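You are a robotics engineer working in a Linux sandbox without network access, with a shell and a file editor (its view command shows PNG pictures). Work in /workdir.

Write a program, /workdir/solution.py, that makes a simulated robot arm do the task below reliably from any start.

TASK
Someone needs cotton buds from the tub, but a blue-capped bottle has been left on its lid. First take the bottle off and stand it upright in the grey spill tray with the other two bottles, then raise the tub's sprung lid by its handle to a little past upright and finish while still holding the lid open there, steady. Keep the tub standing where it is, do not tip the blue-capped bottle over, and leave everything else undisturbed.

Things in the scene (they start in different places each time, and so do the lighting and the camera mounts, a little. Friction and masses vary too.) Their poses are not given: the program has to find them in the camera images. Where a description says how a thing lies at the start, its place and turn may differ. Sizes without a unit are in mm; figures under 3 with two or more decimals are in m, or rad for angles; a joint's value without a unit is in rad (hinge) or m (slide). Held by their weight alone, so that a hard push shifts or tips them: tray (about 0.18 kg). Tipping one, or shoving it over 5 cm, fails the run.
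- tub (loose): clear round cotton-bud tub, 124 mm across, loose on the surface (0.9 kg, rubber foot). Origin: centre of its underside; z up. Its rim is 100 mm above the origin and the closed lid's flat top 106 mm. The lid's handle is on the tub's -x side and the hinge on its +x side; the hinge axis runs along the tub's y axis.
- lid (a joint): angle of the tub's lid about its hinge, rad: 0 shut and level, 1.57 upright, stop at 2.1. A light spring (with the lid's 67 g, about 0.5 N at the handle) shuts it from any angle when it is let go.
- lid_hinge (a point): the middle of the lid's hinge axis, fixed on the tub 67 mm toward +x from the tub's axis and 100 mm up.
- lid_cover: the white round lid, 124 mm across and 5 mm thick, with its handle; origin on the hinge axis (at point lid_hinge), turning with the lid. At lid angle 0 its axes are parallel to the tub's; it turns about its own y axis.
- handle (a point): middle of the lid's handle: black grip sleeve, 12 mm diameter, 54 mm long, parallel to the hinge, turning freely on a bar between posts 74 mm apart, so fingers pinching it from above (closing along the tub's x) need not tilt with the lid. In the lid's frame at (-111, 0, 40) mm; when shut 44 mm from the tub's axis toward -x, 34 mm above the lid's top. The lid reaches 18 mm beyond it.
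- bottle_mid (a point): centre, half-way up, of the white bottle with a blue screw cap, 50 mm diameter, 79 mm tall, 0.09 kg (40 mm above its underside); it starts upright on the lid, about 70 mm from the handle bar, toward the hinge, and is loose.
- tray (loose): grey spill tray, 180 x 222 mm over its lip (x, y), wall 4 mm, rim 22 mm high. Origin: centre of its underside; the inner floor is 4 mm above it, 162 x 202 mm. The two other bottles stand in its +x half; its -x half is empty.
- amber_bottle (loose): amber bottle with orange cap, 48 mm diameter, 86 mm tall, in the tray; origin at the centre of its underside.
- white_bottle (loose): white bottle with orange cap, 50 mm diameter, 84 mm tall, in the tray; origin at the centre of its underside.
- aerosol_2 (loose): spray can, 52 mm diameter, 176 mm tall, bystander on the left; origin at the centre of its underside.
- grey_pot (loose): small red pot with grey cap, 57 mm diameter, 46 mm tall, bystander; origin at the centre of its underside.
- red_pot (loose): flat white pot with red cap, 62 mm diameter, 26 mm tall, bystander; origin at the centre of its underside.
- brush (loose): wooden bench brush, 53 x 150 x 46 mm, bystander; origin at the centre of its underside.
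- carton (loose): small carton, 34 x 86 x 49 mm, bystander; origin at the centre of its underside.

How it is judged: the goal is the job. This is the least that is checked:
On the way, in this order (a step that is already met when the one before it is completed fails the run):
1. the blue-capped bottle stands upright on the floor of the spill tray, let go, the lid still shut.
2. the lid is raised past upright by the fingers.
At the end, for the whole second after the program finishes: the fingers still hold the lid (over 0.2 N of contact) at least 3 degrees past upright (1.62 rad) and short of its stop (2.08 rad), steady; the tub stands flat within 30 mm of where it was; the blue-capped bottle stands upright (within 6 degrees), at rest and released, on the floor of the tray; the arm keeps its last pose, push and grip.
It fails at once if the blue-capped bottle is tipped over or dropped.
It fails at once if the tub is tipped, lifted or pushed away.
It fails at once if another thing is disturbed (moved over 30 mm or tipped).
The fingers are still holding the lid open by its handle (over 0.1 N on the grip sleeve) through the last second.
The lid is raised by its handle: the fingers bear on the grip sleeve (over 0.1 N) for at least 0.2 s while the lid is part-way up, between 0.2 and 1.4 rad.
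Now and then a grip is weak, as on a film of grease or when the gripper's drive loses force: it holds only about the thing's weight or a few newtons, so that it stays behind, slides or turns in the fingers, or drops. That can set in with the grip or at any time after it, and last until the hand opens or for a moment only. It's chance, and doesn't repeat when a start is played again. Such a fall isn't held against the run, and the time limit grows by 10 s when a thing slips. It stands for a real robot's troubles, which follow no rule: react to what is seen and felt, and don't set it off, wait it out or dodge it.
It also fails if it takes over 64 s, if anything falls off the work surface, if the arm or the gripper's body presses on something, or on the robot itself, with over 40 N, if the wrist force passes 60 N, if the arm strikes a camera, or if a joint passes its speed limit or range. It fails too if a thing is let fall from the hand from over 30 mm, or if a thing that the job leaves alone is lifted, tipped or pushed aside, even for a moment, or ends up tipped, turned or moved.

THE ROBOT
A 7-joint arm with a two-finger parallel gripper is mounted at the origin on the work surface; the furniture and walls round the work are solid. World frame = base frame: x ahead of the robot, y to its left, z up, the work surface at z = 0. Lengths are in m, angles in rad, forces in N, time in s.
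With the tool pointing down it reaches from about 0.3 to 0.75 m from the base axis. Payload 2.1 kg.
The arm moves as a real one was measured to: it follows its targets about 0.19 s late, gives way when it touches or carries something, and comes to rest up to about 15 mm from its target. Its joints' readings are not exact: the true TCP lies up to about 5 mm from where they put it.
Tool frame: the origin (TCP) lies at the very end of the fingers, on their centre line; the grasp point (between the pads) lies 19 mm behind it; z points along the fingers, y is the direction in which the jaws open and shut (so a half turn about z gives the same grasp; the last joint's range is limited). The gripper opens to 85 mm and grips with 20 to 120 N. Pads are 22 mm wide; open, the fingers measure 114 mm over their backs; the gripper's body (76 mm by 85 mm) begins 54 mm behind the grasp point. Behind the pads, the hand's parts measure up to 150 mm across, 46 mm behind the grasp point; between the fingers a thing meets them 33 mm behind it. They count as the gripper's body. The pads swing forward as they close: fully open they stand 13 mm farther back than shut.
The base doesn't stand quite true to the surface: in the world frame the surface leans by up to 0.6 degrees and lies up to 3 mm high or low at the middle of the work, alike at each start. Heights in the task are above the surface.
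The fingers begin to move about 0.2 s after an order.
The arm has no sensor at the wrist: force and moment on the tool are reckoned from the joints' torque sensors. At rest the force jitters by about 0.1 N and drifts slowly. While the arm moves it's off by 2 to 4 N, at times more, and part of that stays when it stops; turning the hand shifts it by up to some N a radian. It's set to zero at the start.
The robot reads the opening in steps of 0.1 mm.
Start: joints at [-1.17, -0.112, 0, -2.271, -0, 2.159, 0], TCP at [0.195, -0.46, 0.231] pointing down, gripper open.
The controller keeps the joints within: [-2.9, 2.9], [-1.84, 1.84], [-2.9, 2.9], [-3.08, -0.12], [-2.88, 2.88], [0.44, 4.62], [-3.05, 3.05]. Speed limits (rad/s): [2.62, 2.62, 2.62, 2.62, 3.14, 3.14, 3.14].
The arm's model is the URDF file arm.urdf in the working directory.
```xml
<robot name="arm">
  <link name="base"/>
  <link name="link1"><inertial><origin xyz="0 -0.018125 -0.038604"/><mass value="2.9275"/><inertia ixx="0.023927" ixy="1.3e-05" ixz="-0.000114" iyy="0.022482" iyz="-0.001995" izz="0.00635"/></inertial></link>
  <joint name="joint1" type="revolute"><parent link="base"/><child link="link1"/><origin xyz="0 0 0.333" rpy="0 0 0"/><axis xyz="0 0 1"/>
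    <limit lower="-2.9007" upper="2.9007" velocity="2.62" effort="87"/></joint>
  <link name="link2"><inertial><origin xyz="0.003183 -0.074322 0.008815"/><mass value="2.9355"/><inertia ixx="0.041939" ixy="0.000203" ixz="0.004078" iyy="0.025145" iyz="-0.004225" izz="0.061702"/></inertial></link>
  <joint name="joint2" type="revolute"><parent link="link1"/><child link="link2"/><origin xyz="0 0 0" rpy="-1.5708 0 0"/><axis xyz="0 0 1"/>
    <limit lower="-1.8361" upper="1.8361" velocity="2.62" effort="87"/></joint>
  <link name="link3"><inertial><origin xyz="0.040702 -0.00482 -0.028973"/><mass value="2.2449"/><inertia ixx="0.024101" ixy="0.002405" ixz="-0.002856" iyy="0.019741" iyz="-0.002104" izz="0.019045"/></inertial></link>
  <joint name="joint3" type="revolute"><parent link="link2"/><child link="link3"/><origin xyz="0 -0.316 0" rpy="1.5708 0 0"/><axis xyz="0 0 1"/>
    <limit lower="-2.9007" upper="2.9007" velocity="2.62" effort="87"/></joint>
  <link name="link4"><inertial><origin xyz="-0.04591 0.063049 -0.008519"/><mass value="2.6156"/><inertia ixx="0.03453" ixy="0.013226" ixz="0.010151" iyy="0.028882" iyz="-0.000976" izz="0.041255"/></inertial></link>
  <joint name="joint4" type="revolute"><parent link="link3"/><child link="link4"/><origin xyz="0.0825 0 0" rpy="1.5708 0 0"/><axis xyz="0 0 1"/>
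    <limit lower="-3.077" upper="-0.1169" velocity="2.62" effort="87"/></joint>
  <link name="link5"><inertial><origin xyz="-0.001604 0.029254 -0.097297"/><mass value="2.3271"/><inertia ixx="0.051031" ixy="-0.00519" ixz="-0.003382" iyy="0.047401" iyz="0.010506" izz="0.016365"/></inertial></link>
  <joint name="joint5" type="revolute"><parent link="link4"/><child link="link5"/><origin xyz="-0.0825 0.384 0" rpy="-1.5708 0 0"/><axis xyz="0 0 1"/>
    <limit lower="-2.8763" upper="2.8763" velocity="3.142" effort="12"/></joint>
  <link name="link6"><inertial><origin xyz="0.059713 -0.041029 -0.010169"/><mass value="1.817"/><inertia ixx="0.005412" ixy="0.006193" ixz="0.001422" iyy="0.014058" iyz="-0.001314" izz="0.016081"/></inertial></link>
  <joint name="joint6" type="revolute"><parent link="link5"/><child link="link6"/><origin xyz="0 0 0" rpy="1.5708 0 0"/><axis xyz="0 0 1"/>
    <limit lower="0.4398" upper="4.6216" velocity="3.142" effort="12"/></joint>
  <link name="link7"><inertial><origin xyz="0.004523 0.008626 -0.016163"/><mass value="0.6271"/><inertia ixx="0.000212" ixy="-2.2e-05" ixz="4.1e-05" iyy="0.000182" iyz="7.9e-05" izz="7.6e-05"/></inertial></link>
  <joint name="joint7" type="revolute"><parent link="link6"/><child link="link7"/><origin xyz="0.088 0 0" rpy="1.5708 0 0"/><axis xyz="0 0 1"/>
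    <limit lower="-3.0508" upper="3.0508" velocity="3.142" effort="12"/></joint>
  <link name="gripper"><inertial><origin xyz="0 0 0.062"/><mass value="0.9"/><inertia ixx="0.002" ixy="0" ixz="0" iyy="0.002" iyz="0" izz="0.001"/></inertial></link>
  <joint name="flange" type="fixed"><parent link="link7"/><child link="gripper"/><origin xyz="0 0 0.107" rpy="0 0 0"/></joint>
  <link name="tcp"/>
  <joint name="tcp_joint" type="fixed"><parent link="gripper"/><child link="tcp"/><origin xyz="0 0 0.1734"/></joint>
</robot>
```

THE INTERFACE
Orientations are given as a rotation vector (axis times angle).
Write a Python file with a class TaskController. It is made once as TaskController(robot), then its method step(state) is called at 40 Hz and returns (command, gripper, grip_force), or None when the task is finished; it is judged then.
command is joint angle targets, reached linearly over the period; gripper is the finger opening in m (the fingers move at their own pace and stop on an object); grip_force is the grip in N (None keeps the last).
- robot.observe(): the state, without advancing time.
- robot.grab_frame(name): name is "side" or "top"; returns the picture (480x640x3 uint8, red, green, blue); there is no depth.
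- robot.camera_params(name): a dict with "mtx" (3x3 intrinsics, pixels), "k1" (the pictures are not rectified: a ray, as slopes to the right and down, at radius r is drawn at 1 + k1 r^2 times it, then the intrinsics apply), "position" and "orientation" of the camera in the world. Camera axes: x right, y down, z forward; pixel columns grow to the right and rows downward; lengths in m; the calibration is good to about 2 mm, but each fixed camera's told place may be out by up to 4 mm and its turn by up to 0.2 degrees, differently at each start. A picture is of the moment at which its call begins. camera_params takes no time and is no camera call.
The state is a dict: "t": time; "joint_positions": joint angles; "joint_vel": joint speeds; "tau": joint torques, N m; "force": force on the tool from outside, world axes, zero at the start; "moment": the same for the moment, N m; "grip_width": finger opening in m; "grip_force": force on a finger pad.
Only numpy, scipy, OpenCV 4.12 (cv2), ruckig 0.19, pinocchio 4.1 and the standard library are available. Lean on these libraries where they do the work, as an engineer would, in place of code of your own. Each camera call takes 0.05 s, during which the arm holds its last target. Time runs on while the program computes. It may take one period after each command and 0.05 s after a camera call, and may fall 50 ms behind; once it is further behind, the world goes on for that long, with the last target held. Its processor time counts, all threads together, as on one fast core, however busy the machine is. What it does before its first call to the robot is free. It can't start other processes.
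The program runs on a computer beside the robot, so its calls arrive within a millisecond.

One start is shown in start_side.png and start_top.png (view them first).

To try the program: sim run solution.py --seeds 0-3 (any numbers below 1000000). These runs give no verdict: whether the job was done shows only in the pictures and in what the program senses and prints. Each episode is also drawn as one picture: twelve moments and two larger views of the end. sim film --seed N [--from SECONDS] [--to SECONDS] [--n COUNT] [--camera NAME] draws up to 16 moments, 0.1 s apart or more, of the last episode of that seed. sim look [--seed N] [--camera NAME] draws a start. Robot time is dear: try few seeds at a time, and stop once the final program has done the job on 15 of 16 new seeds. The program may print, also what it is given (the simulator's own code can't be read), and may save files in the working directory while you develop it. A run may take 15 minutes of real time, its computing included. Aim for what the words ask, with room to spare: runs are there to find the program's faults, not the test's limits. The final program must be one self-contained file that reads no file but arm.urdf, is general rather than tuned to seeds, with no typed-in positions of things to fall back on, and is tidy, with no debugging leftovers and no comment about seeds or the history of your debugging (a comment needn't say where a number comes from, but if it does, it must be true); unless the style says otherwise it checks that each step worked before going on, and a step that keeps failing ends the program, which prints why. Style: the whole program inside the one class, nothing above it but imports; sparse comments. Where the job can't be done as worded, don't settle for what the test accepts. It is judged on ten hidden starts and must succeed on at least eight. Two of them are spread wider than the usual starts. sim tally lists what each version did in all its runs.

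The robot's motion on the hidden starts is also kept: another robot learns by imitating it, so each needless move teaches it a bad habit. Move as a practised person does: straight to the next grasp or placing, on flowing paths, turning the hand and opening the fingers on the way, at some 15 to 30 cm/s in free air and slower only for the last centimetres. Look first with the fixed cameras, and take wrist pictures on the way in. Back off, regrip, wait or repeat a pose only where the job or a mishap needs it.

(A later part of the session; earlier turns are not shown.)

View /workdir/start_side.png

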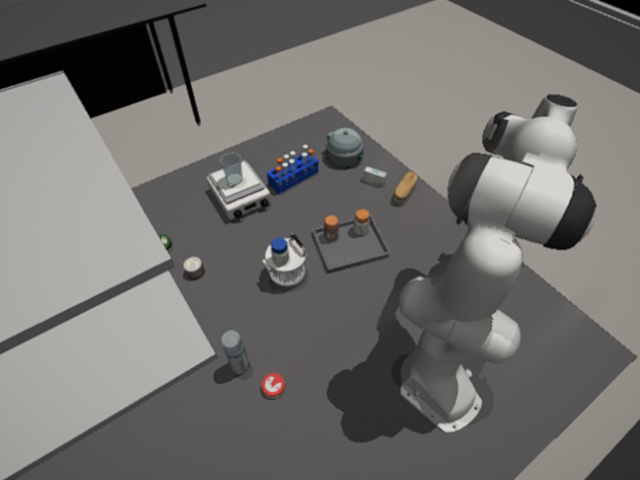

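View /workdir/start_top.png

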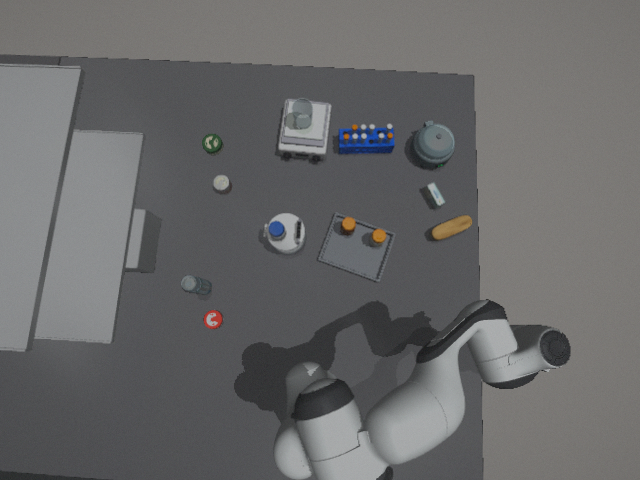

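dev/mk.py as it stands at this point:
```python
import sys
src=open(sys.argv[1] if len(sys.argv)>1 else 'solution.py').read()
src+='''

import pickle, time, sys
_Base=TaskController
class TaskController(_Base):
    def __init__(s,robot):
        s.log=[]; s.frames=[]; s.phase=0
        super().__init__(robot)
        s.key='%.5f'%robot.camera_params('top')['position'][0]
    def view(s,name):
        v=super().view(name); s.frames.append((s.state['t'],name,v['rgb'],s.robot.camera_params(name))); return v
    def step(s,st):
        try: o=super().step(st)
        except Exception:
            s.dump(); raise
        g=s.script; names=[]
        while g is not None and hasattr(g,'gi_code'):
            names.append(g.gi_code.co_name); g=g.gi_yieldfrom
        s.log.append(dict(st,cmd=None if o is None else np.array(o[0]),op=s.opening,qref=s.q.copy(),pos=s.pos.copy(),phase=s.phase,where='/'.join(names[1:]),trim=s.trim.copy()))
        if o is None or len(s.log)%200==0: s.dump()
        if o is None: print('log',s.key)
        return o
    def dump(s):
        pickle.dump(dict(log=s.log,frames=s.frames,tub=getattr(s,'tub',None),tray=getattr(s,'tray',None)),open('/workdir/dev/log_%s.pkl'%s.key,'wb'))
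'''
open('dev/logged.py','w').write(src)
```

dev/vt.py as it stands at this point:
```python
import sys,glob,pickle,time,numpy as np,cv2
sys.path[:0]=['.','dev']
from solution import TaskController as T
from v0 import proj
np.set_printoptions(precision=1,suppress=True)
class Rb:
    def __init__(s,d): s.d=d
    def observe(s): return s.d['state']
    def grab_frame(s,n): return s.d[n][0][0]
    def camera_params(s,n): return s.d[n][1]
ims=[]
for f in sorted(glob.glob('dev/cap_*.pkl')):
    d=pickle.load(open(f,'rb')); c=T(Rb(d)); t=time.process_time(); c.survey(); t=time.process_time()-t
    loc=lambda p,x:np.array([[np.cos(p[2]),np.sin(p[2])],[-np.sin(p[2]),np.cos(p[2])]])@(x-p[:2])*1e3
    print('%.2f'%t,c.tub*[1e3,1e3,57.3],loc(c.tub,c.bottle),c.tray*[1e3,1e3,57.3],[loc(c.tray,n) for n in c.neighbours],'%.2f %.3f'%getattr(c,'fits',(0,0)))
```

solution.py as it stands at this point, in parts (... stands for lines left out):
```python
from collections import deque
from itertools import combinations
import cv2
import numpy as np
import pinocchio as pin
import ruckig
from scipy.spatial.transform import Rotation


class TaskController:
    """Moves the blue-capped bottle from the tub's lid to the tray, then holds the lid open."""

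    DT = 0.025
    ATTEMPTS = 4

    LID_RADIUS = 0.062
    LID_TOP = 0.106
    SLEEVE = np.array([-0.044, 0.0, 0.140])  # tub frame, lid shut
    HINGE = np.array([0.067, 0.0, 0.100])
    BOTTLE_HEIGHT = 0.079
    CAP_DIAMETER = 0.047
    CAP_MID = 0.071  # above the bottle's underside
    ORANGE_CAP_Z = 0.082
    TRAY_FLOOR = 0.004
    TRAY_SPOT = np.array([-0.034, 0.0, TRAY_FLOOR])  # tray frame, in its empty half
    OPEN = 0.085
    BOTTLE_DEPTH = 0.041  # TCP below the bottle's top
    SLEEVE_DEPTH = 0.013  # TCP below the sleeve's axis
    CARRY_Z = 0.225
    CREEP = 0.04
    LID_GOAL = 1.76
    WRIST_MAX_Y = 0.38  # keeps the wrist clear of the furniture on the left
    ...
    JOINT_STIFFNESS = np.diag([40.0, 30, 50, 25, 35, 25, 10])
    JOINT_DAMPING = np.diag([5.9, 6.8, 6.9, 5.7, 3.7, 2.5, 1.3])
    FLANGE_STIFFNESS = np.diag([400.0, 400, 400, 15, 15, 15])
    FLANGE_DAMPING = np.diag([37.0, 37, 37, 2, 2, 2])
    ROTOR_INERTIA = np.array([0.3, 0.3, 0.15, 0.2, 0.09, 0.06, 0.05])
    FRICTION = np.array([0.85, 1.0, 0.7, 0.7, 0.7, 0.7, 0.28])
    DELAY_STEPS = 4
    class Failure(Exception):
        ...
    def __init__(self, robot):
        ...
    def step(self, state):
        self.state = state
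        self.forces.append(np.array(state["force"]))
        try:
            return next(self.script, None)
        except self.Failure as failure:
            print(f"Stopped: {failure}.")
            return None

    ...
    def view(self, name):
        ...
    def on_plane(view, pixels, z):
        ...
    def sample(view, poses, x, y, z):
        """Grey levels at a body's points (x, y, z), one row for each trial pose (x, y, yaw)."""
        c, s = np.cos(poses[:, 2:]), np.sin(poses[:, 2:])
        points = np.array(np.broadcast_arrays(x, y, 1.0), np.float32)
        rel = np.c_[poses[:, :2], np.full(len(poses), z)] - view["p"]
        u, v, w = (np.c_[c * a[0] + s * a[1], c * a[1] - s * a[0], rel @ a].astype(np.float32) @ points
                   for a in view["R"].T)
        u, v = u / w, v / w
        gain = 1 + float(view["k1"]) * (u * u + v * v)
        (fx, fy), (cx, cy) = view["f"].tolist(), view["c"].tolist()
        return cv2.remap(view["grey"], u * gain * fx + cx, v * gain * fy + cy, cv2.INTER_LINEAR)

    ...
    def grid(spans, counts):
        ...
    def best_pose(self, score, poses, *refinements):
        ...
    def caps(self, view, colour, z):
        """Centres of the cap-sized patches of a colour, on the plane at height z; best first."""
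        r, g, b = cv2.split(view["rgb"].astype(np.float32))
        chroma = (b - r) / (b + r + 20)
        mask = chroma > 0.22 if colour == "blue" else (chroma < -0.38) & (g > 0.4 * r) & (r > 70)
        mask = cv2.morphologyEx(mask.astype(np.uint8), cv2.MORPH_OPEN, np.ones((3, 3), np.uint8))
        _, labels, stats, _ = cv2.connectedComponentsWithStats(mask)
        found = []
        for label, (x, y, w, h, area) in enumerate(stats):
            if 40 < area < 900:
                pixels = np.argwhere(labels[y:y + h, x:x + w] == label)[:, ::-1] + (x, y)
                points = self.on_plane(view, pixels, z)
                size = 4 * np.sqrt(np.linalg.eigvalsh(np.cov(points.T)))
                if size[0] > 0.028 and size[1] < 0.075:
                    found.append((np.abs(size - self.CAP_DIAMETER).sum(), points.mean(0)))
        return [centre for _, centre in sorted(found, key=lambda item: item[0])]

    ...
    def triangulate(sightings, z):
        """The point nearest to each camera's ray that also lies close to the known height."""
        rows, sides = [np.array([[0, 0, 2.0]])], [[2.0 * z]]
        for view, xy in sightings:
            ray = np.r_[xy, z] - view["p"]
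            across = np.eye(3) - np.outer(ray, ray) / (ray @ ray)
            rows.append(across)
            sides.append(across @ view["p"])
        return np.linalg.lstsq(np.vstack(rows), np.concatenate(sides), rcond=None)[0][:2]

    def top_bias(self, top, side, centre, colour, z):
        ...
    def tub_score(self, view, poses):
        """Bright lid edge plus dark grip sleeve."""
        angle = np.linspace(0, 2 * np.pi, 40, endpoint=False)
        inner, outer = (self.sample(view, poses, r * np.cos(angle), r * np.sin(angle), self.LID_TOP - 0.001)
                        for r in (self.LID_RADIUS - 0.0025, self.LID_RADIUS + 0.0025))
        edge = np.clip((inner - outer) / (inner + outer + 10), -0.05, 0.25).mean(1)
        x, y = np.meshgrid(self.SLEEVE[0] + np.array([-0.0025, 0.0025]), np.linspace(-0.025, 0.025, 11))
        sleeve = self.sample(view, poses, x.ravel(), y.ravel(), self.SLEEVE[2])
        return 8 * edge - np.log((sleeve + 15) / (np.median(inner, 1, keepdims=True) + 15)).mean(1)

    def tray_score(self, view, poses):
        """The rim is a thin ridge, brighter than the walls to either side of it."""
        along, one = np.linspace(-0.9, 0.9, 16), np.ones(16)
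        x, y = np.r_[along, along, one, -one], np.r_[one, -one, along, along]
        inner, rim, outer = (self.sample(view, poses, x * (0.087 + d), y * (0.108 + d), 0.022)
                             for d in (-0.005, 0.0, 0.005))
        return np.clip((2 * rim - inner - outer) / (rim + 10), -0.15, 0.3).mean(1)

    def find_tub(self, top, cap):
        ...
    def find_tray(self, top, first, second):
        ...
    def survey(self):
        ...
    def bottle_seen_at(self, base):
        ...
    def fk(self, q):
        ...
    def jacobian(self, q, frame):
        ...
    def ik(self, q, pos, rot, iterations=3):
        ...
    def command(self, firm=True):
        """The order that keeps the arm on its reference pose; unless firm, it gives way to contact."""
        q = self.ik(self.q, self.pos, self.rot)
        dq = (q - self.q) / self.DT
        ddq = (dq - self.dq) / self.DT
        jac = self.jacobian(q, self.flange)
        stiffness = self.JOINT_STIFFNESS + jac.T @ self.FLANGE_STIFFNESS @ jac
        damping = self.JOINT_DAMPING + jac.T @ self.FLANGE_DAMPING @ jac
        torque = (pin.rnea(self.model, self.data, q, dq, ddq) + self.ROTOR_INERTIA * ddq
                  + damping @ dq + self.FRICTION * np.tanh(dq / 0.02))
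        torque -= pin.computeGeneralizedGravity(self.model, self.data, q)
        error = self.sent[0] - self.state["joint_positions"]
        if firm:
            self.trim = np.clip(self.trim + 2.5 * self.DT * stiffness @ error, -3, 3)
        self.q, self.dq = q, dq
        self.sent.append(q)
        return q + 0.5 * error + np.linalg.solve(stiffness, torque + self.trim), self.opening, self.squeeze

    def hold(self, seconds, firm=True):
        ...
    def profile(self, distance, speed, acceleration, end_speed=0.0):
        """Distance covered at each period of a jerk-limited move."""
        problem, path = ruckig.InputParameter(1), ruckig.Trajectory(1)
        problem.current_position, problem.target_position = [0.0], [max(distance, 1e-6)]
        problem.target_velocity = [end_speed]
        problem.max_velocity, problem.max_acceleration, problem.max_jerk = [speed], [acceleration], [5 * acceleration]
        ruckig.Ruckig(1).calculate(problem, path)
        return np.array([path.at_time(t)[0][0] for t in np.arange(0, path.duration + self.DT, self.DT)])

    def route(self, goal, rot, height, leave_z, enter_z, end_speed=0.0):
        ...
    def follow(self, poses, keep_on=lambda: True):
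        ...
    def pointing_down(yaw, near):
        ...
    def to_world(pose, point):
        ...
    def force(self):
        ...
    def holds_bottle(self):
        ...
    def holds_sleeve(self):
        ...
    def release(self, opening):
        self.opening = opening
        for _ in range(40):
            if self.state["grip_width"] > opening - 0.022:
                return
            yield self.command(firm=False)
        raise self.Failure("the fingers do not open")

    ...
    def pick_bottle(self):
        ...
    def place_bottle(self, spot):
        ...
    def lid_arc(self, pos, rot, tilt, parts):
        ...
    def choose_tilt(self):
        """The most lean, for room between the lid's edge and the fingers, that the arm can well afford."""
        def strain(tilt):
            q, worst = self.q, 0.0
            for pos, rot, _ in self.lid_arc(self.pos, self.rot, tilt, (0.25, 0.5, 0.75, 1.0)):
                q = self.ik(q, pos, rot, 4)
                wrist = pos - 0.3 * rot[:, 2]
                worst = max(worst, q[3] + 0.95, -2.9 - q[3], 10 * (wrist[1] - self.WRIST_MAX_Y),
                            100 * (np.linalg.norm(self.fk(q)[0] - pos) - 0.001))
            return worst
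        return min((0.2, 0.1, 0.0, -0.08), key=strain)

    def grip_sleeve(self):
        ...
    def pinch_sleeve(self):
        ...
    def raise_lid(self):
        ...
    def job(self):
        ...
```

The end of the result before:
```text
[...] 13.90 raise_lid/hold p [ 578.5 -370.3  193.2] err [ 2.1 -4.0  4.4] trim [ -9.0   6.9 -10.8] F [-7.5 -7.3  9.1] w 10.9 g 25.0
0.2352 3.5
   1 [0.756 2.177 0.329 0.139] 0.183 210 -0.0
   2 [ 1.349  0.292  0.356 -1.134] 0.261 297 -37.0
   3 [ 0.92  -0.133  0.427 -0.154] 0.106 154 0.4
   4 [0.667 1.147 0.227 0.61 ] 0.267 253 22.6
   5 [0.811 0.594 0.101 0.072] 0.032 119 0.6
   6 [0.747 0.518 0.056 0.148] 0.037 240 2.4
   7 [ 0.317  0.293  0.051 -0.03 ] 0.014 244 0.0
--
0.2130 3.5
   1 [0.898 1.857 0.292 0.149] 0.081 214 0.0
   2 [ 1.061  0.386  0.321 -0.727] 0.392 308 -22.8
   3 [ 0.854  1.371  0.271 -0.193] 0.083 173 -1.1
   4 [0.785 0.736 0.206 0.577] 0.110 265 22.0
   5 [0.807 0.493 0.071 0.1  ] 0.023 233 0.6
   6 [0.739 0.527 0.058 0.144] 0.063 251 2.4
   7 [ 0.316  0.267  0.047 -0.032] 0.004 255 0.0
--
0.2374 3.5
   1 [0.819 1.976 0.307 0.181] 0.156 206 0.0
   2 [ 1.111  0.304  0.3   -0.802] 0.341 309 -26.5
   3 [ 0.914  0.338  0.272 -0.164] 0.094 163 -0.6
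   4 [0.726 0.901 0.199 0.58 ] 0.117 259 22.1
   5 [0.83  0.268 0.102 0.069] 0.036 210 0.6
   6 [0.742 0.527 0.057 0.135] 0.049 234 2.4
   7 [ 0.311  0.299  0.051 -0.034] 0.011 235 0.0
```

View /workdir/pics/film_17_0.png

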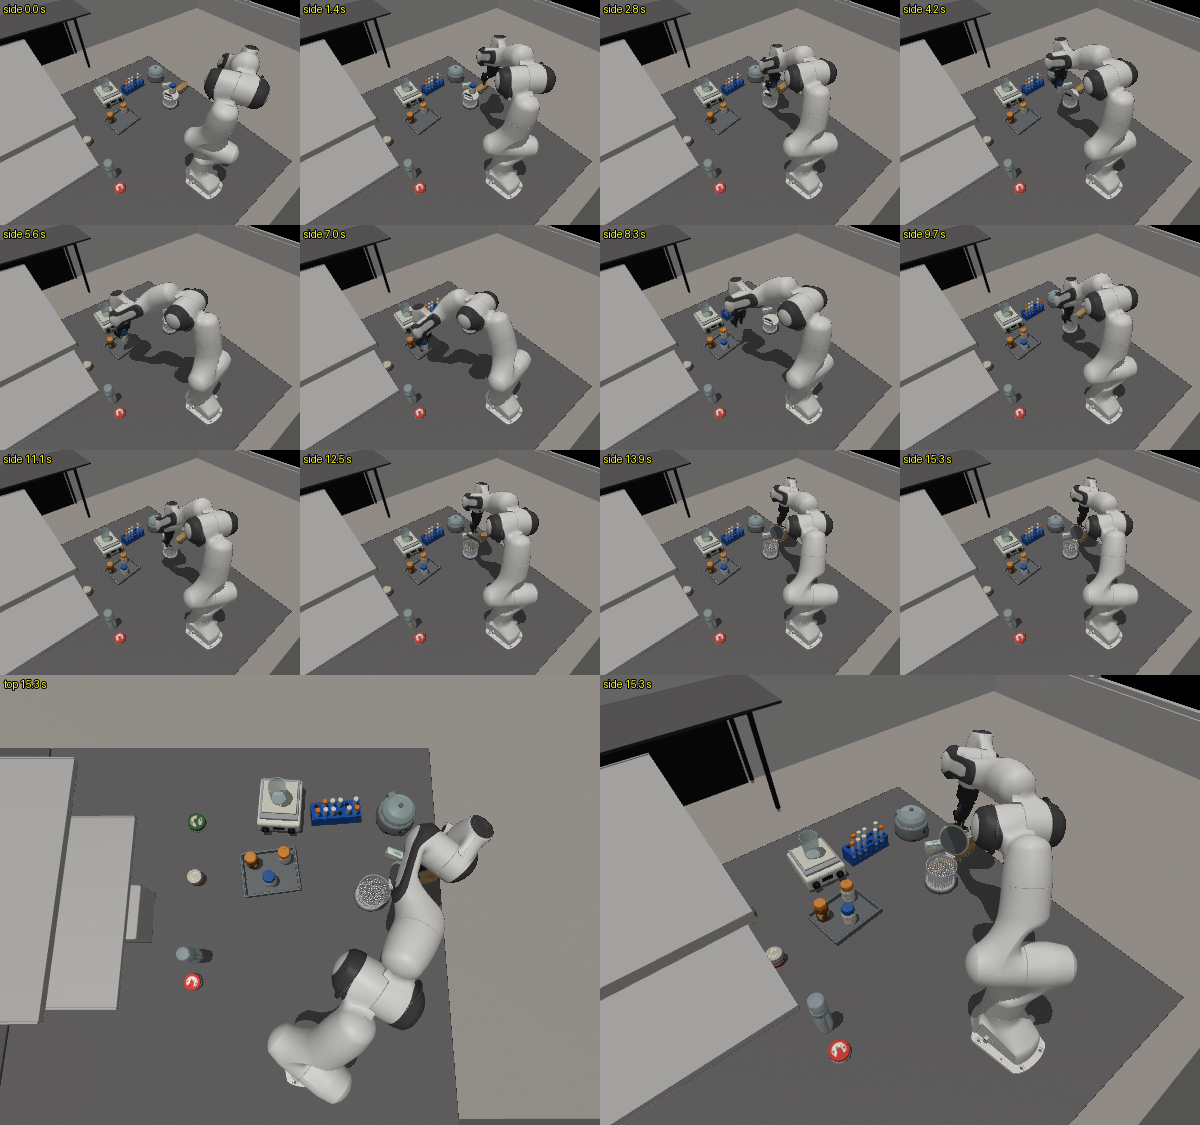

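```bash
cd /workdir; cat > solution.py <<'E'
from collections import deque
from itertools import combinations

import cv2
import numpy as np
import pinocchio as pin
import ruckig
from scipy.spatial.transform import Rotation


class TaskController:
    """Moves the blue-capped bottle from the tub's lid to the tray, then holds the lid open."""

    DT = 0.025
    ATTEMPTS = 4

    LID_RADIUS = 0.062
    LID_TOP = 0.106
    SLEEVE = np.array([-0.044, 0.0, 0.140])  # tub frame, lid shut
    HINGE = np.array([0.067, 0.0, 0.100])
    SLEEVE_DIAMETER = 0.012
    BOTTLE_HEIGHT = 0.079
    CAP_DIAMETER = 0.047
    CAP_MID = 0.071  # above the bottle's underside
    ORANGE_CAP_Z = 0.082
    TRAY_FLOOR = 0.004
    TRAY_SPOT = np.array([-0.034, 0.0, TRAY_FLOOR])  # tray frame, in its empty half

    OPEN = 0.085
    AJAR = 0.044
    BOTTLE_DEPTH = 0.041  # TCP below the bottle's top
    SLEEVE_DEPTH = 0.013  # TCP below the sleeve's axis
    CARRY_Z = 0.225
    CREEP = 0.04
    LID_GOAL = 1.77
    WRIST_MAX_Y = 0.38  # keeps the wrist clear of the furniture on the left

    # The arm's response, matched to logged motion: a joint and a flange impedance, friction and sag.
    JOINT_STIFFNESS = np.diag([40.0, 30, 50, 25, 35, 25, 10])
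    JOINT_DAMPING = np.diag([5.9, 6.4, 6.0, 5.8, 3.5, 2.5, 1.3])
    FLANGE_STIFFNESS = np.diag([400.0, 400, 400, 15, 15, 15])
    FLANGE_DAMPING = np.diag([37.0, 37, 37, 2, 2, 2])
    ROTOR_INERTIA = np.array([0.3, 0.3, 0.25, 0.2, 0.08, 0.06, 0.05])
    FRICTION = np.array([0.85, 1.1, 0.8, 0.7, 0.75, 0.7, 0.29])
    SAG = 0.03
    DELAY_STEPS = 4

    class Failure(Exception):
        pass

    def __init__(self, robot):
        cv2.setNumThreads(1)
        self.model = pin.buildModelFromUrdf("arm.urdf")
        self.data = self.model.createData()
        self.tcp, self.flange = self.model.getFrameId("tcp"), self.model.getFrameId("gripper")
        self.robot = robot
        self.state = robot.observe()
        self.q, self.dq = np.array(self.state["joint_positions"], float), np.zeros(7)
        self.pos, self.rot = self.home = self.fk(self.q)
        self.sent = deque([self.q] * self.DELAY_STEPS, self.DELAY_STEPS)
        self.forces = deque([np.zeros(3)], 3)
        self.trim = np.zeros(7)
        self.opening, self.squeeze = self.OPEN, 40.0
        self.bottle = self.tub = self.tray = self.neighbours = None
        self.bias = {}
        self.script = self.job()

    def step(self, state):
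        self.state = state
        self.forces.append(np.array(state["force"]))
        try:
            return next(self.script, None)
        except self.Failure as failure:
            print(f"Stopped: {failure}.")
            return None

    # ---- the job ----

    def job(self):
        self.survey()
        yield from self.clear_lid()
        yield from self.open_lid()

    def clear_lid(self):
        """Stands the bottle in the tray; ends with the fingers either side of the lid's handle."""
        for _ in range(self.ATTEMPTS):
            if not (yield from self.pick_bottle()) or not (yield from self.carry_bottle()):
                print("The bottle is not in the hand; looking for it.")
                yield from self.release(self.OPEN)
                if self.sight_bottle():
                    continue
            else:
                touched = yield from self.set_bottle_down()
                yield from self.reach_sleeve()
                if self.sight_bottle() or touched:
                    return
            yield from self.stand_back_and_look()
            if self.bottle_in_tray():
                yield from self.reach_sleeve()
                return
        raise self.Failure("the bottle could not be moved to the tray")

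    def open_lid(self):
        for attempt in range(self.ATTEMPTS):
            if attempt:
                yield from self.reach_sleeve()
            pinched = yield from self.pinch_sleeve()
            if pinched and (yield from self.raise_lid()):
                return
            print("The handle is not held; taking it again.")
            missed = not pinched and not self.holds_sleeve()
            yield from self.release(self.AJAR)
            if missed:
                yield from self.stand_back_and_look()
        raise self.Failure("the lid could not be raised by its handle")

    def stand_back_and_look(self):
        yield from self.follow(self.route(*self.home, self.CARRY_Z, leave_z=0.2, enter_z=0.0))
        yield from self.hold(0.15)
        self.look_again()

    # ---- the bottle ----

    def pick_bottle(self):
        top = self.bottle[2] + self.BOTTLE_HEIGHT
        yaw = self.tray[2]
        if self.bottle[2] < self.LID_TOP:
            # After a fall, keep the hand's narrow side toward the nearest thing.
            gaps = [self.bottle[:2] - other for other in (self.tub[:2], *self.neighbours)]
            gap = min(gaps, key=np.linalg.norm)
            yaw = np.arctan2(gap[1], gap[0])
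        self.opening = self.OPEN
        poses = self.route(np.r_[self.bottle[:2], top - self.BOTTLE_DEPTH], self.pointing_down(yaw),
                           self.CARRY_Z, leave_z=0.2, enter_z=0.19)
        if not (yield from self.follow(poses[:-4])):
            return False
        self.opening, self.squeeze = 0.0, 40.0
        yield from self.follow(poses[-4:])
        for _ in range(40):
            yield self.command()
            if self.state["grip_force"] > 0.8 * self.squeeze:
                return self.holds_bottle()
        return False

    def carry_bottle(self):
        above = self.to_world(self.tray, self.TRAY_SPOT) + [0, 0, self.BOTTLE_HEIGHT - self.BOTTLE_DEPTH + 0.016]
        poses = self.route(above, self.pointing_down(self.tray[2]), self.CARRY_Z,
                           leave_z=0.193, enter_z=0.16, end_speed=self.CREEP)
        return (yield from self.follow(poses, self.holds_bottle))

    def set_bottle_down(self):
        """Lowers the bottle until the tray pushes back and lets go; returns whether that was felt."""
        self.bottle = self.to_world(self.tray, self.TRAY_SPOT)
        lowest = self.bottle[2] + self.BOTTLE_HEIGHT - self.BOTTLE_DEPTH - 0.013
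        lifts, touched = [self.force()[2]], False
        while not touched and self.pos[2] > lowest:
            self.pos = self.pos - [0, 0, self.CREEP * self.DT]
            yield self.command(firm=False)
            lifts.append(self.force()[2])
            touched = lifts[-1] > np.median(lifts) + 3.0 and self.tracking_error()[2] > 0.002
        touched = touched and self.holds_bottle()
        yield from self.release(self.OPEN)
        return touched

    def bottle_in_tray(self):
        x, y, _ = pin.rpy.rpyToMatrix(0.0, 0.0, -self.tray[2]) @ (self.bottle - np.r_[self.tray[:2], 0])
        return self.bottle[2] < self.LID_TOP and abs(x) < 0.058 and abs(y) < 0.078

    # ---- the lid ----

    def reach_sleeve(self):
        sleeve = self.to_world(self.tub, self.SLEEVE)
        poses = self.route(sleeve - [0, 0, self.SLEEVE_DEPTH], self.pointing_down(self.tub[2] + np.pi / 2),
                           0.19, leave_z=0.105, enter_z=sleeve[2] + 0.015)
        clear = next(i for i, (pos, _) in enumerate(poses) if pos[2] > 0.11)
        yield from self.follow(poses[:clear])
        self.opening, self.squeeze = self.AJAR, 25.0
        if (yield from self.follow(poses[clear:])):
            self.opening = 0.034

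    def pinch_sleeve(self):
        """Closes slowly; if one finger touches first, the hand steps aside so as not to rock the tub."""
        axis = np.array([np.cos(self.tub[2]), np.sin(self.tub[2]), 0])
        unloaded, offset, sidestep = self.force(), None, None
        for _ in range(80):
            self.opening = max(self.opening - 0.04 * self.DT, 0.0)
            if offset is None and self.state["grip_force"] < 0.15:
                unloaded = self.force()
            elif offset is None:
                offset = np.clip((self.state["grip_width"] - self.SLEEVE_DIAMETER) / 2, 0, 0.015)
            push = (self.forces[-1] - unloaded) @ axis
            if sidestep is None and offset is not None and abs(push) > 0.8:
                self.tub[:2] += np.sign(push) * offset * axis[:2]
                sidestep = deque(np.sign(push) * np.diff(self.profile(offset, 0.05, 0.7)))
                print("offset", offset, push)
            if sidestep:
                self.pos = self.pos + sidestep.popleft() * axis
            yield self.command(firm=offset is None)
            if not sidestep and self.state["grip_force"] > 0.8 * self.squeeze:
                self.opening = 0.0
                return self.holds_sleeve()
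        return False

    def lid_arc(self, gripped, tilt, parts):
        """Hand poses that carry the sleeve round the hinge while the hand leans a little with the lid."""
        frame = pin.rpy.rpyToMatrix(0.0, 0.0, self.tub[2])
        arm, depth = frame @ (self.SLEEVE - self.HINGE), np.array([0, 0, self.SLEEVE_DEPTH])
        poses = []
        for part in parts:
            lean, swing = (pin.exp3(frame[:, 1] * angle * part) for angle in (tilt, self.LID_GOAL))
            start = self.pos + min(part / 0.1, 1) * (gripped - self.pos)
            poses.append((start + depth - arm + swing @ arm - lean @ depth, lean @ self.rot))
        return poses

    def choose_tilt(self):
        """The most lean, for room between the lid's edge and the fingers, that the arm can well afford."""
        def strain(tilt):
            q, worst = self.q, 0.0
            for pos, rot in self.lid_arc(self.pos, tilt, (0.25, 0.5, 0.75, 1.0)):
                q = self.ik(q, pos, rot, 4)
                wrist = pos - 0.3 * rot[:, 2]
                worst = max(worst, q[3] + 0.95, -2.9 - q[3], 10 * (wrist[1] - self.WRIST_MAX_Y),
                            100 * (np.linalg.norm(self.fk(q)[0] - pos) - 0.001))
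            return worst
        return min((0.2, 0.1, 0.0, -0.08), key=strain)

    def raise_lid(self):
        gripped, tilt = self.fk(self.state["joint_positions"])[0], self.choose_tilt()
        print("tilt", tilt)
        poses = self.lid_arc(gripped, tilt, self.profile(self.LID_GOAL, 1.0, 2.0) / self.LID_GOAL)
        if not (yield from self.follow(poses, self.holds_sleeve, firm=False)):
            return False
        yield from self.hold(0.4, firm=False)
        short = (self.pos - self.fk(self.state["joint_positions"])[0])[:2] @ [np.cos(self.tub[2]), np.sin(self.tub[2])]
        print("short", short)
        return self.holds_sleeve() and short < 0.012

    # ---- the fingers ----

    def holds_bottle(self):
        return 0.036 < self.state["grip_width"] < 0.056

    def holds_sleeve(self):
        return 0.008 < self.state["grip_width"] < 0.015

    def release(self, opening):
        self.opening = opening
        for _ in range(60):
            if self.state["grip_width"] > opening - 0.022:
                return
            yield self.command(firm=False)
        raise self.Failure("the fingers do not open")

    # ---- motion ----

    def fk(self, q):
        pin.framesForwardKinematics(self.model, self.data, np.asarray(q))
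        frame = self.data.oMf[self.tcp]
        return frame.translation.copy(), frame.rotation.copy()

    def jacobian(self, q, frame):
        return pin.computeFrameJacobian(self.model, self.data, q, frame, pin.LOCAL_WORLD_ALIGNED)

    def ik(self, q, pos, rot, iterations=3):
        share = np.diag([1, 1, 0.1, 1, 1, 1, 1])  # little use of joint 3 keeps the elbow upright
        for _ in range(iterations):
            p, r = self.fk(q)
            jac = self.jacobian(q, self.tcp)
            move = share @ jac.T @ np.linalg.solve(jac @ share @ jac.T + 1e-4 * np.eye(6),
                                                   np.r_[pos - p, pin.log3(rot @ r.T)])
            q = np.clip(q + move / max(1, np.abs(move).max() / 0.3),
                        self.model.lowerPositionLimit + 0.05, self.model.upperPositionLimit - 0.05)
        return q

    def command(self, firm=True):
        """The order that keeps the arm on its reference pose; unless firm, it gives way to contact."""
        q = self.ik(self.q, self.pos, self.rot)
        dq = (q - self.q) / self.DT
        ddq = np.clip((dq - self.dq) / self.DT, -3, 3) if firm else np.zeros(7)
        jac = self.jacobian(q, self.flange)
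        stiffness = self.JOINT_STIFFNESS + jac.T @ self.FLANGE_STIFFNESS @ jac
        damping = self.JOINT_DAMPING + jac.T @ self.FLANGE_DAMPING @ jac
        torque = (pin.rnea(self.model, self.data, q, dq, ddq) + self.ROTOR_INERTIA * ddq
                  + damping @ dq + self.FRICTION * np.tanh(dq / 0.02))
        torque -= (1 - self.SAG) * pin.computeGeneralizedGravity(self.model, self.data, q)
        error = self.sent[0] - self.state["joint_positions"]
        if firm:
            self.trim = np.clip(self.trim + 1.5 * self.DT * stiffness @ error, -2, 2)
        self.q, self.dq = q, dq
        self.sent.append(q)
        return q + 0.5 * error + np.linalg.solve(stiffness, torque + self.trim), self.opening, self.squeeze

    def tracking_error(self):
        return self.fk(self.state["joint_positions"])[0] - self.fk(self.sent[0])[0]

    def force(self):
        return np.mean(self.forces, 0)

    def hold(self, seconds, firm=True):
        for _ in range(round(seconds / self.DT)):
            yield self.command(firm)

    def profile(self, distance, speed, acceleration, end_speed=0.0):
        """Distance covered at each period of a jerk-limited move."""
        problem, path = ruckig.InputParameter(1), ruckig.Trajectory(1)
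        problem.current_position, problem.target_position = [0.0], [max(distance, 1e-6)]
        problem.target_velocity = [end_speed]
        problem.max_velocity, problem.max_acceleration, problem.max_jerk = [speed], [acceleration], [5 * acceleration]
        ruckig.Ruckig(1).calculate(problem, path)
        return np.array([path.at_time(t)[0][0] for t in np.arange(0, path.duration + self.DT, self.DT)])

    def route(self, goal, rot, height, leave_z, enter_z, end_speed=0.0):
        """Poses up to a height, across and down, blended; plumb below leave_z and below enter_z."""
        shift, turn = np.r_[goal[:2] - self.pos[:2], 0], pin.log3(rot @ self.rot.T)
        length = max(np.linalg.norm(shift), 0.2 * np.linalg.norm(turn), 1e-6)
        height = max(height if length > 0.012 else 0.0, self.pos[2], goal[2])
        up = self.profile(height - self.pos[2], 0.25, 0.7)
        across = self.profile(length, 0.3, 0.7) / length
        down = self.profile(height - goal[2], 0.25, 0.7, end_speed)
        across_at = max(np.searchsorted(up, leave_z - self.pos[2]) - 3, 0)
        down_at = max(across_at + len(across) - 3 - np.searchsorted(down, height - enter_z), len(up) - 6, 0)
        steps = np.arange(1, max(down_at + len(down), across_at + len(across)))
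        up, across, down = (p[np.clip(steps - at, 0, len(p) - 1)]
                            for p, at in ((up, 0), (across, across_at), (down, down_at)))
        return [(self.pos + part * shift + [0, 0, rise], pin.exp3(part * turn) @ self.rot)
                for part, rise in zip(across, up - down)]

    def follow(self, poses, keep_on=lambda: True, firm=True):
        """Runs through the poses; brakes and returns False if keep_on fails or the hand is blocked."""
        for self.pos, self.rot in poses:
            yield self.command(firm)
            if not keep_on() or np.linalg.norm(self.tracking_error()) > 0.02:
                twist = self.jacobian(self.q, self.tcp) @ self.dq * self.DT
                for part in np.linspace(1, 0, 10)[1:]:
                    self.pos, self.rot = self.pos + part * twist[:3], pin.exp3(part * twist[3:]) @ self.rot
                    yield self.command(firm)
                return False
        return True

    @staticmethod
    def pointing_down(yaw):
        """Hand orientation with the jaws square to a heading; of the two, the one facing ahead."""
        return pin.rpy.rpyToMatrix(np.pi, 0.0, (yaw + np.pi / 2) % np.pi - np.pi / 2)

    @staticmethod
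    def to_world(pose, point):
        return np.r_[pose[:2], 0] + pin.rpy.rpyToMatrix(0.0, 0.0, pose[2]) @ point

    # ---- vision ----

    def survey(self):
        """Fits the scene in the top picture; the side picture halves the cameras' placement errors."""
        top, side = self.view("top"), self.view("side")
        z_blue = self.LID_TOP + self.CAP_MID
        fits = [(*self.fit_tub(top, self.tub_poses_under(cap)), cap) for cap in self.caps(top, "blue", z_blue)]
        if not fits:
            raise self.Failure("the blue-capped bottle is not in sight")
        tub, _, cap = max(fits, key=lambda fit: fit[1])
        tray, pair = self.fit_tray(top)
        offsets = []
        for colour, z, centres in (("blue", z_blue, [cap]), ("orange", self.ORANGE_CAP_Z, pair)):
            for other in self.caps(side, colour, z):
                for centre in centres:
                    if np.linalg.norm(other - centre) < 0.025:
                        offsets.append(self.triangulate(((top, centre), (side, other)), z) - [centre, other])
        self.offsets = offsets
        self.bias["top"], self.bias["side"] = np.mean(offsets, 0) if offsets else np.zeros((2, 2))
        self.adopt(tub, tray, pair)
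        self.bottle = np.r_[cap + self.bias["top"], self.LID_TOP]

    def look_again(self):
        top = self.view("top")
        around = self.tub - np.r_[self.bias["top"], 0] + self.grid((0.03, 0.03, 0.5), (16, 16, 11))
        self.adopt(self.fit_tub(top, around)[0], *self.fit_tray(top))
        for support in (self.LID_TOP, self.TRAY_FLOOR / 2):
            for cap in self.caps(top, "blue", support + self.CAP_MID, least=0.039):
                self.bottle = np.r_[cap + self.bias["top"], support]
                if support < self.LID_TOP or np.linalg.norm(self.bottle[:2] - self.tub[:2]) < 0.055:
                    return
        raise self.Failure("the blue-capped bottle is not standing upright anywhere in sight")

    def adopt(self, tub, tray, neighbours):
        self.tub, self.tray = (pose + np.r_[self.bias["top"], 0] for pose in (tub, tray))
        self.neighbours = np.array(neighbours) + self.bias["top"]

    def sight_bottle(self):
        """Whether a camera sees the cap close to where the bottle should stand; if so, notes where."""
        for name in ("top", "side"):
            for cap in self.caps(self.view(name), "blue", self.bottle[2] + self.CAP_MID, least=0.039):
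                print("seen", name, (cap + self.bias[name] - self.bottle[:2]).round(4))
                if np.linalg.norm(cap + self.bias[name] - self.bottle[:2]) < 0.018:
                    self.bottle[:2] = cap + self.bias[name]
                    return True
        return False

    def tub_poses_under(self, cap):
        """Trial tub poses, given that the bottle stands off-centre on the lid, toward the hinge."""
        dx, dy, yaw = (self.grid((0.016, 0.016, np.pi), (9, 9, 61)) + [0.026, 0, 0]).T
        c, s = np.cos(yaw), np.sin(yaw)
        return np.c_[cap[0] - c * dx + s * dy, cap[1] - s * dx - c * dy, yaw]

    def fit_tub(self, top, poses):
        pose, score = self.best_pose(lambda p: self.tub_score(top, p), poses,
                                     (0.004, 0.004, 0.1), (0.0015, 0.0015, 0.03))
        self.fits = [score]
        return pose, score

    def fit_tray(self, top):
        """The tray's pose and its two orange caps, which stand side by side across its +x half."""
        fits = []
        for first, second in combinations(self.caps(top, "orange", self.ORANGE_CAP_Z), 2):
            across, poses = second - first, []
            if 0.05 < np.linalg.norm(across) < 0.17:
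                for yaw in np.arctan2(across[1], across[0]) + np.array([-np.pi / 2, np.pi / 2]):
                    centre = (first + second) / 2 - 0.046 * np.array([np.cos(yaw), np.sin(yaw)])
                    poses.append(np.r_[centre, yaw] + self.grid((0.018, 0.018, 0.24), (11, 11, 13)))
                fit = self.best_pose(lambda p: self.tray_score(top, p), np.vstack(poses), (0.003, 0.003, 0.03))
                fits.append((*fit, (first, second)))
        if not fits:
            raise self.Failure("the tray's two bottles are not in sight")
        pose, score, pair = max(fits, key=lambda fit: fit[1])
        self.fits.append(score)
        return pose, pair

    def tub_score(self, view, poses):
        """Bright lid edge plus dark grip sleeve."""
        angle = np.linspace(0, 2 * np.pi, 40, endpoint=False)
        inner, outer = (self.sample(view, poses, r * np.cos(angle), r * np.sin(angle), self.LID_TOP - 0.001)
                        for r in (self.LID_RADIUS - 0.0025, self.LID_RADIUS + 0.0025))
        edge = np.clip((inner - outer) / (inner + outer + 10), -0.05, 0.25).mean(1)
        x, y = np.meshgrid(self.SLEEVE[0] + np.array([-0.0025, 0.0025]), np.linspace(-0.025, 0.025, 11))
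        sleeve = self.sample(view, poses, x.ravel(), y.ravel(), self.SLEEVE[2])
        return 8 * edge - np.log((sleeve + 15) / (np.median(inner, 1, keepdims=True) + 15)).mean(1)

    def tray_score(self, view, poses):
        """The rim is a thin ridge, brighter than the walls to either side of it."""
        along, one = np.linspace(-0.9, 0.9, 16), np.ones(16)
        x, y = np.r_[along, along, one, -one], np.r_[one, -one, along, along]
        inner, rim, outer = (self.sample(view, poses, x * (0.087 + d), y * (0.108 + d), 0.022)
                             for d in (-0.005, 0.0, 0.005))
        return np.clip((2 * rim - inner - outer) / (rim + 10), -0.15, 0.3).mean(1)

    def best_pose(self, score, poses, *refinements):
        scores = score(poses)
        for spans in refinements:
            poses = poses[scores.argmax()] + self.grid(spans, (7, 7, 7))
            scores = score(poses)
        return poses[scores.argmax()], scores.max()

    @staticmethod
    def grid(spans, counts):
        axes = [np.linspace(-span, span, count) for span, count in zip(spans, counts)]
        return np.stack(np.meshgrid(*axes), -1).reshape(-1, 3)

    def caps(self, view, colour, z, least=0.028):
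        """Centres of the cap-sized patches of a colour, on the plane at height z; best first."""
        r, g, b = cv2.split(view["rgb"].astype(np.float32))
        chroma = (b - r) / (b + r + 20)
        mask = chroma > 0.22 if colour == "blue" else (chroma < -0.38) & (g > 0.4 * r) & (r > 70)
        mask = cv2.morphologyEx(mask.astype(np.uint8), cv2.MORPH_OPEN, np.ones((3, 3), np.uint8))
        _, labels, stats, _ = cv2.connectedComponentsWithStats(mask)
        found = []
        for label, (x, y, w, h, area) in enumerate(stats):
            if 40 < area < 900:
                pixels = np.argwhere(labels[y:y + h, x:x + w] == label)[:, ::-1] + (x, y)
                points = self.on_plane(view, pixels, z)
                size = 4 * np.sqrt(np.linalg.eigvalsh(np.cov(points.T)))
                if size[0] > least and size[1] < 0.075:
                    found.append((np.abs(size - self.CAP_DIAMETER).sum(), points.mean(0)))
        return [centre for _, centre in sorted(found, key=lambda item: item[0])]

    def view(self, name):
        rgb, cam = self.robot.grab_frame(name), self.robot.camera_params(name)
        return {"rgb": rgb, "grey": cv2.cvtColor(rgb, cv2.COLOR_RGB2GRAY).astype(np.float32),
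                "mtx": np.array(cam["mtx"]), "k1": float(cam["k1"]), "position": np.array(cam["position"]),
                "axes": Rotation.from_rotvec(cam["orientation"]).as_matrix()}

    @staticmethod
    def on_plane(view, pixels, z):
        slopes = cv2.undistortPoints(pixels[:, None].astype(float), view["mtx"], np.array([view["k1"], 0, 0, 0]))
        rays = np.c_[slopes[:, 0], np.ones(len(pixels))] @ view["axes"].T
        return (view["position"] + rays * (z - view["position"][2]) / rays[:, 2:])[:, :2]

    @staticmethod
    def sample(view, poses, x, y, z):
        """Grey levels at a body's points (x, y, z), one row for each trial pose (x, y, yaw)."""
        c, s = np.cos(poses[:, 2]), np.sin(poses[:, 2])
        points = np.array([x, y, np.ones_like(x)], np.float32)
        origins = np.c_[poses[:, :2], np.full(len(poses), z)] - view["position"]
        u, v, w = (np.c_[c * a[0] + s * a[1], c * a[1] - s * a[0], origins @ a].astype(np.float32) @ points
                   for a in view["axes"].T)
        u, v = u / w, v / w
        gain = 1 + view["k1"] * (u * u + v * v)
        (fx, _, cx), (_, fy, cy) = view["mtx"][:2].tolist()
        return cv2.remap(view["grey"], u * gain * fx + cx, v * gain * fy + cy, cv2.INTER_LINEAR)

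    @staticmethod
    def triangulate(sightings, z):
        """The point nearest to each camera's ray that also lies close to the known height."""
        rows, sides = [np.array([[0, 0, 2.0]])], [[2.0 * z]]
        for view, xy in sightings:
            ray = np.r_[xy, z] - view["position"]
            across = np.eye(3) - np.outer(ray, ray) / (ray @ ray)
            rows.append(across)
            sides.append(across @ view["position"])
        return np.linalg.lstsq(np.vstack(rows), np.concatenate(sides), rcond=None)[0][:2]
E
sed -i "s/%getattr(c,'fits',(0,0)))/%tuple(c.fits),[o[0]*1e3 for o in c.offsets])/" dev/vt.py; python3 dev/vt.py | sed 's/array//g'
python3 dev/mk.py; time sim run dev/logged.py --seeds 0,4,8,9
```

```text
seed 0: ran (14.47 s)
  peaks (forces smoothed over 0.04 s; joint_speed as a share of its limit): {'wrist_N': 7.34, 'joint_speed': 0.23}
  printed:
    seen top [-0.0009  0.0044]
    offset 0.0086875 2.5785807777616983
    tilt 0.2
    short -0.0018876524149869657
    log 0.23519
seed 4: ran (15.52 s, 0.05 s of it while the program computed)
  peaks (forces smoothed over 0.04 s; joint_speed as a share of its limit): {'wrist_N': 8.97, 'joint_speed': 0.22}
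  printed:
    seen top [ 0.001  -0.0001]
    offset 0.0016249999999999997 -2.720069702067166
    tilt 0.2
    short -0.0007656879874229817
    log 0.23922
seed 8: ran (15.42 s)
  peaks (forces smoothed over 0.04 s; joint_speed as a share of its limit): {'wrist_N': 7.37, 'joint_speed': 0.42}
  printed:
    seen top [-0.0004 -0.0023]
    offset 0.0026250000000000006 1.779402149519305
    tilt -0.08
    short -0.00243264269004561
    log 0.21192
seed 9: ran (15.32 s)
  peaks (forces smoothed over 0.04 s; joint_speed as a share of its limit): {'wrist_N': 10.01, 'joint_speed': 0.25}
  printed:
    seen top [0.004  0.0108]
    offset 0.002125 -2.2401136084864812
    tilt 0.2
    short 0.00023411440685155706
    log 0.20933
seed 0 drawn, picture: /workdir/pics/film_21_0.png
seed 4 drawn, picture: /workdir/pics/film_21_4.png
seed 8 drawn, picture: /workdir/pics/film_21_8.png
seed 9 drawn, picture: /workdir/pics/film_21_9.png
4 run
Traceback (most recent call last):
  File "/workdir/dev/vt.py", line 15, in <module>
    print('%.2f'%t,c.tub*[1e3,1e3,57.3],loc(c.tub,c.bottle),c.tray*[1e3,1e3,57.3],[loc(c.tray,n) for n in c.neighbours],'%.2f %.3f'%tuple(c.fits),[o[0]*1e3 for o in c.offsets])
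                                        ~~~^^^^^^^^^^^^^^^^
  File "/workdir/dev/vt.py", line 14, in <lambda>
    loc=lambda p,x:np.array([[np.cos(p[2]),np.sin(p[2])],[-np.sin(p[2]),np.cos(p[2])]])@(x-p[:2])*1e3
                                                                                         ~^~~~~~
ValueError: operands could not be broadcast together with shapes (3,) (2,) 

real	1m49.107s
user	0m0.075s
sys	0m0.025s
```

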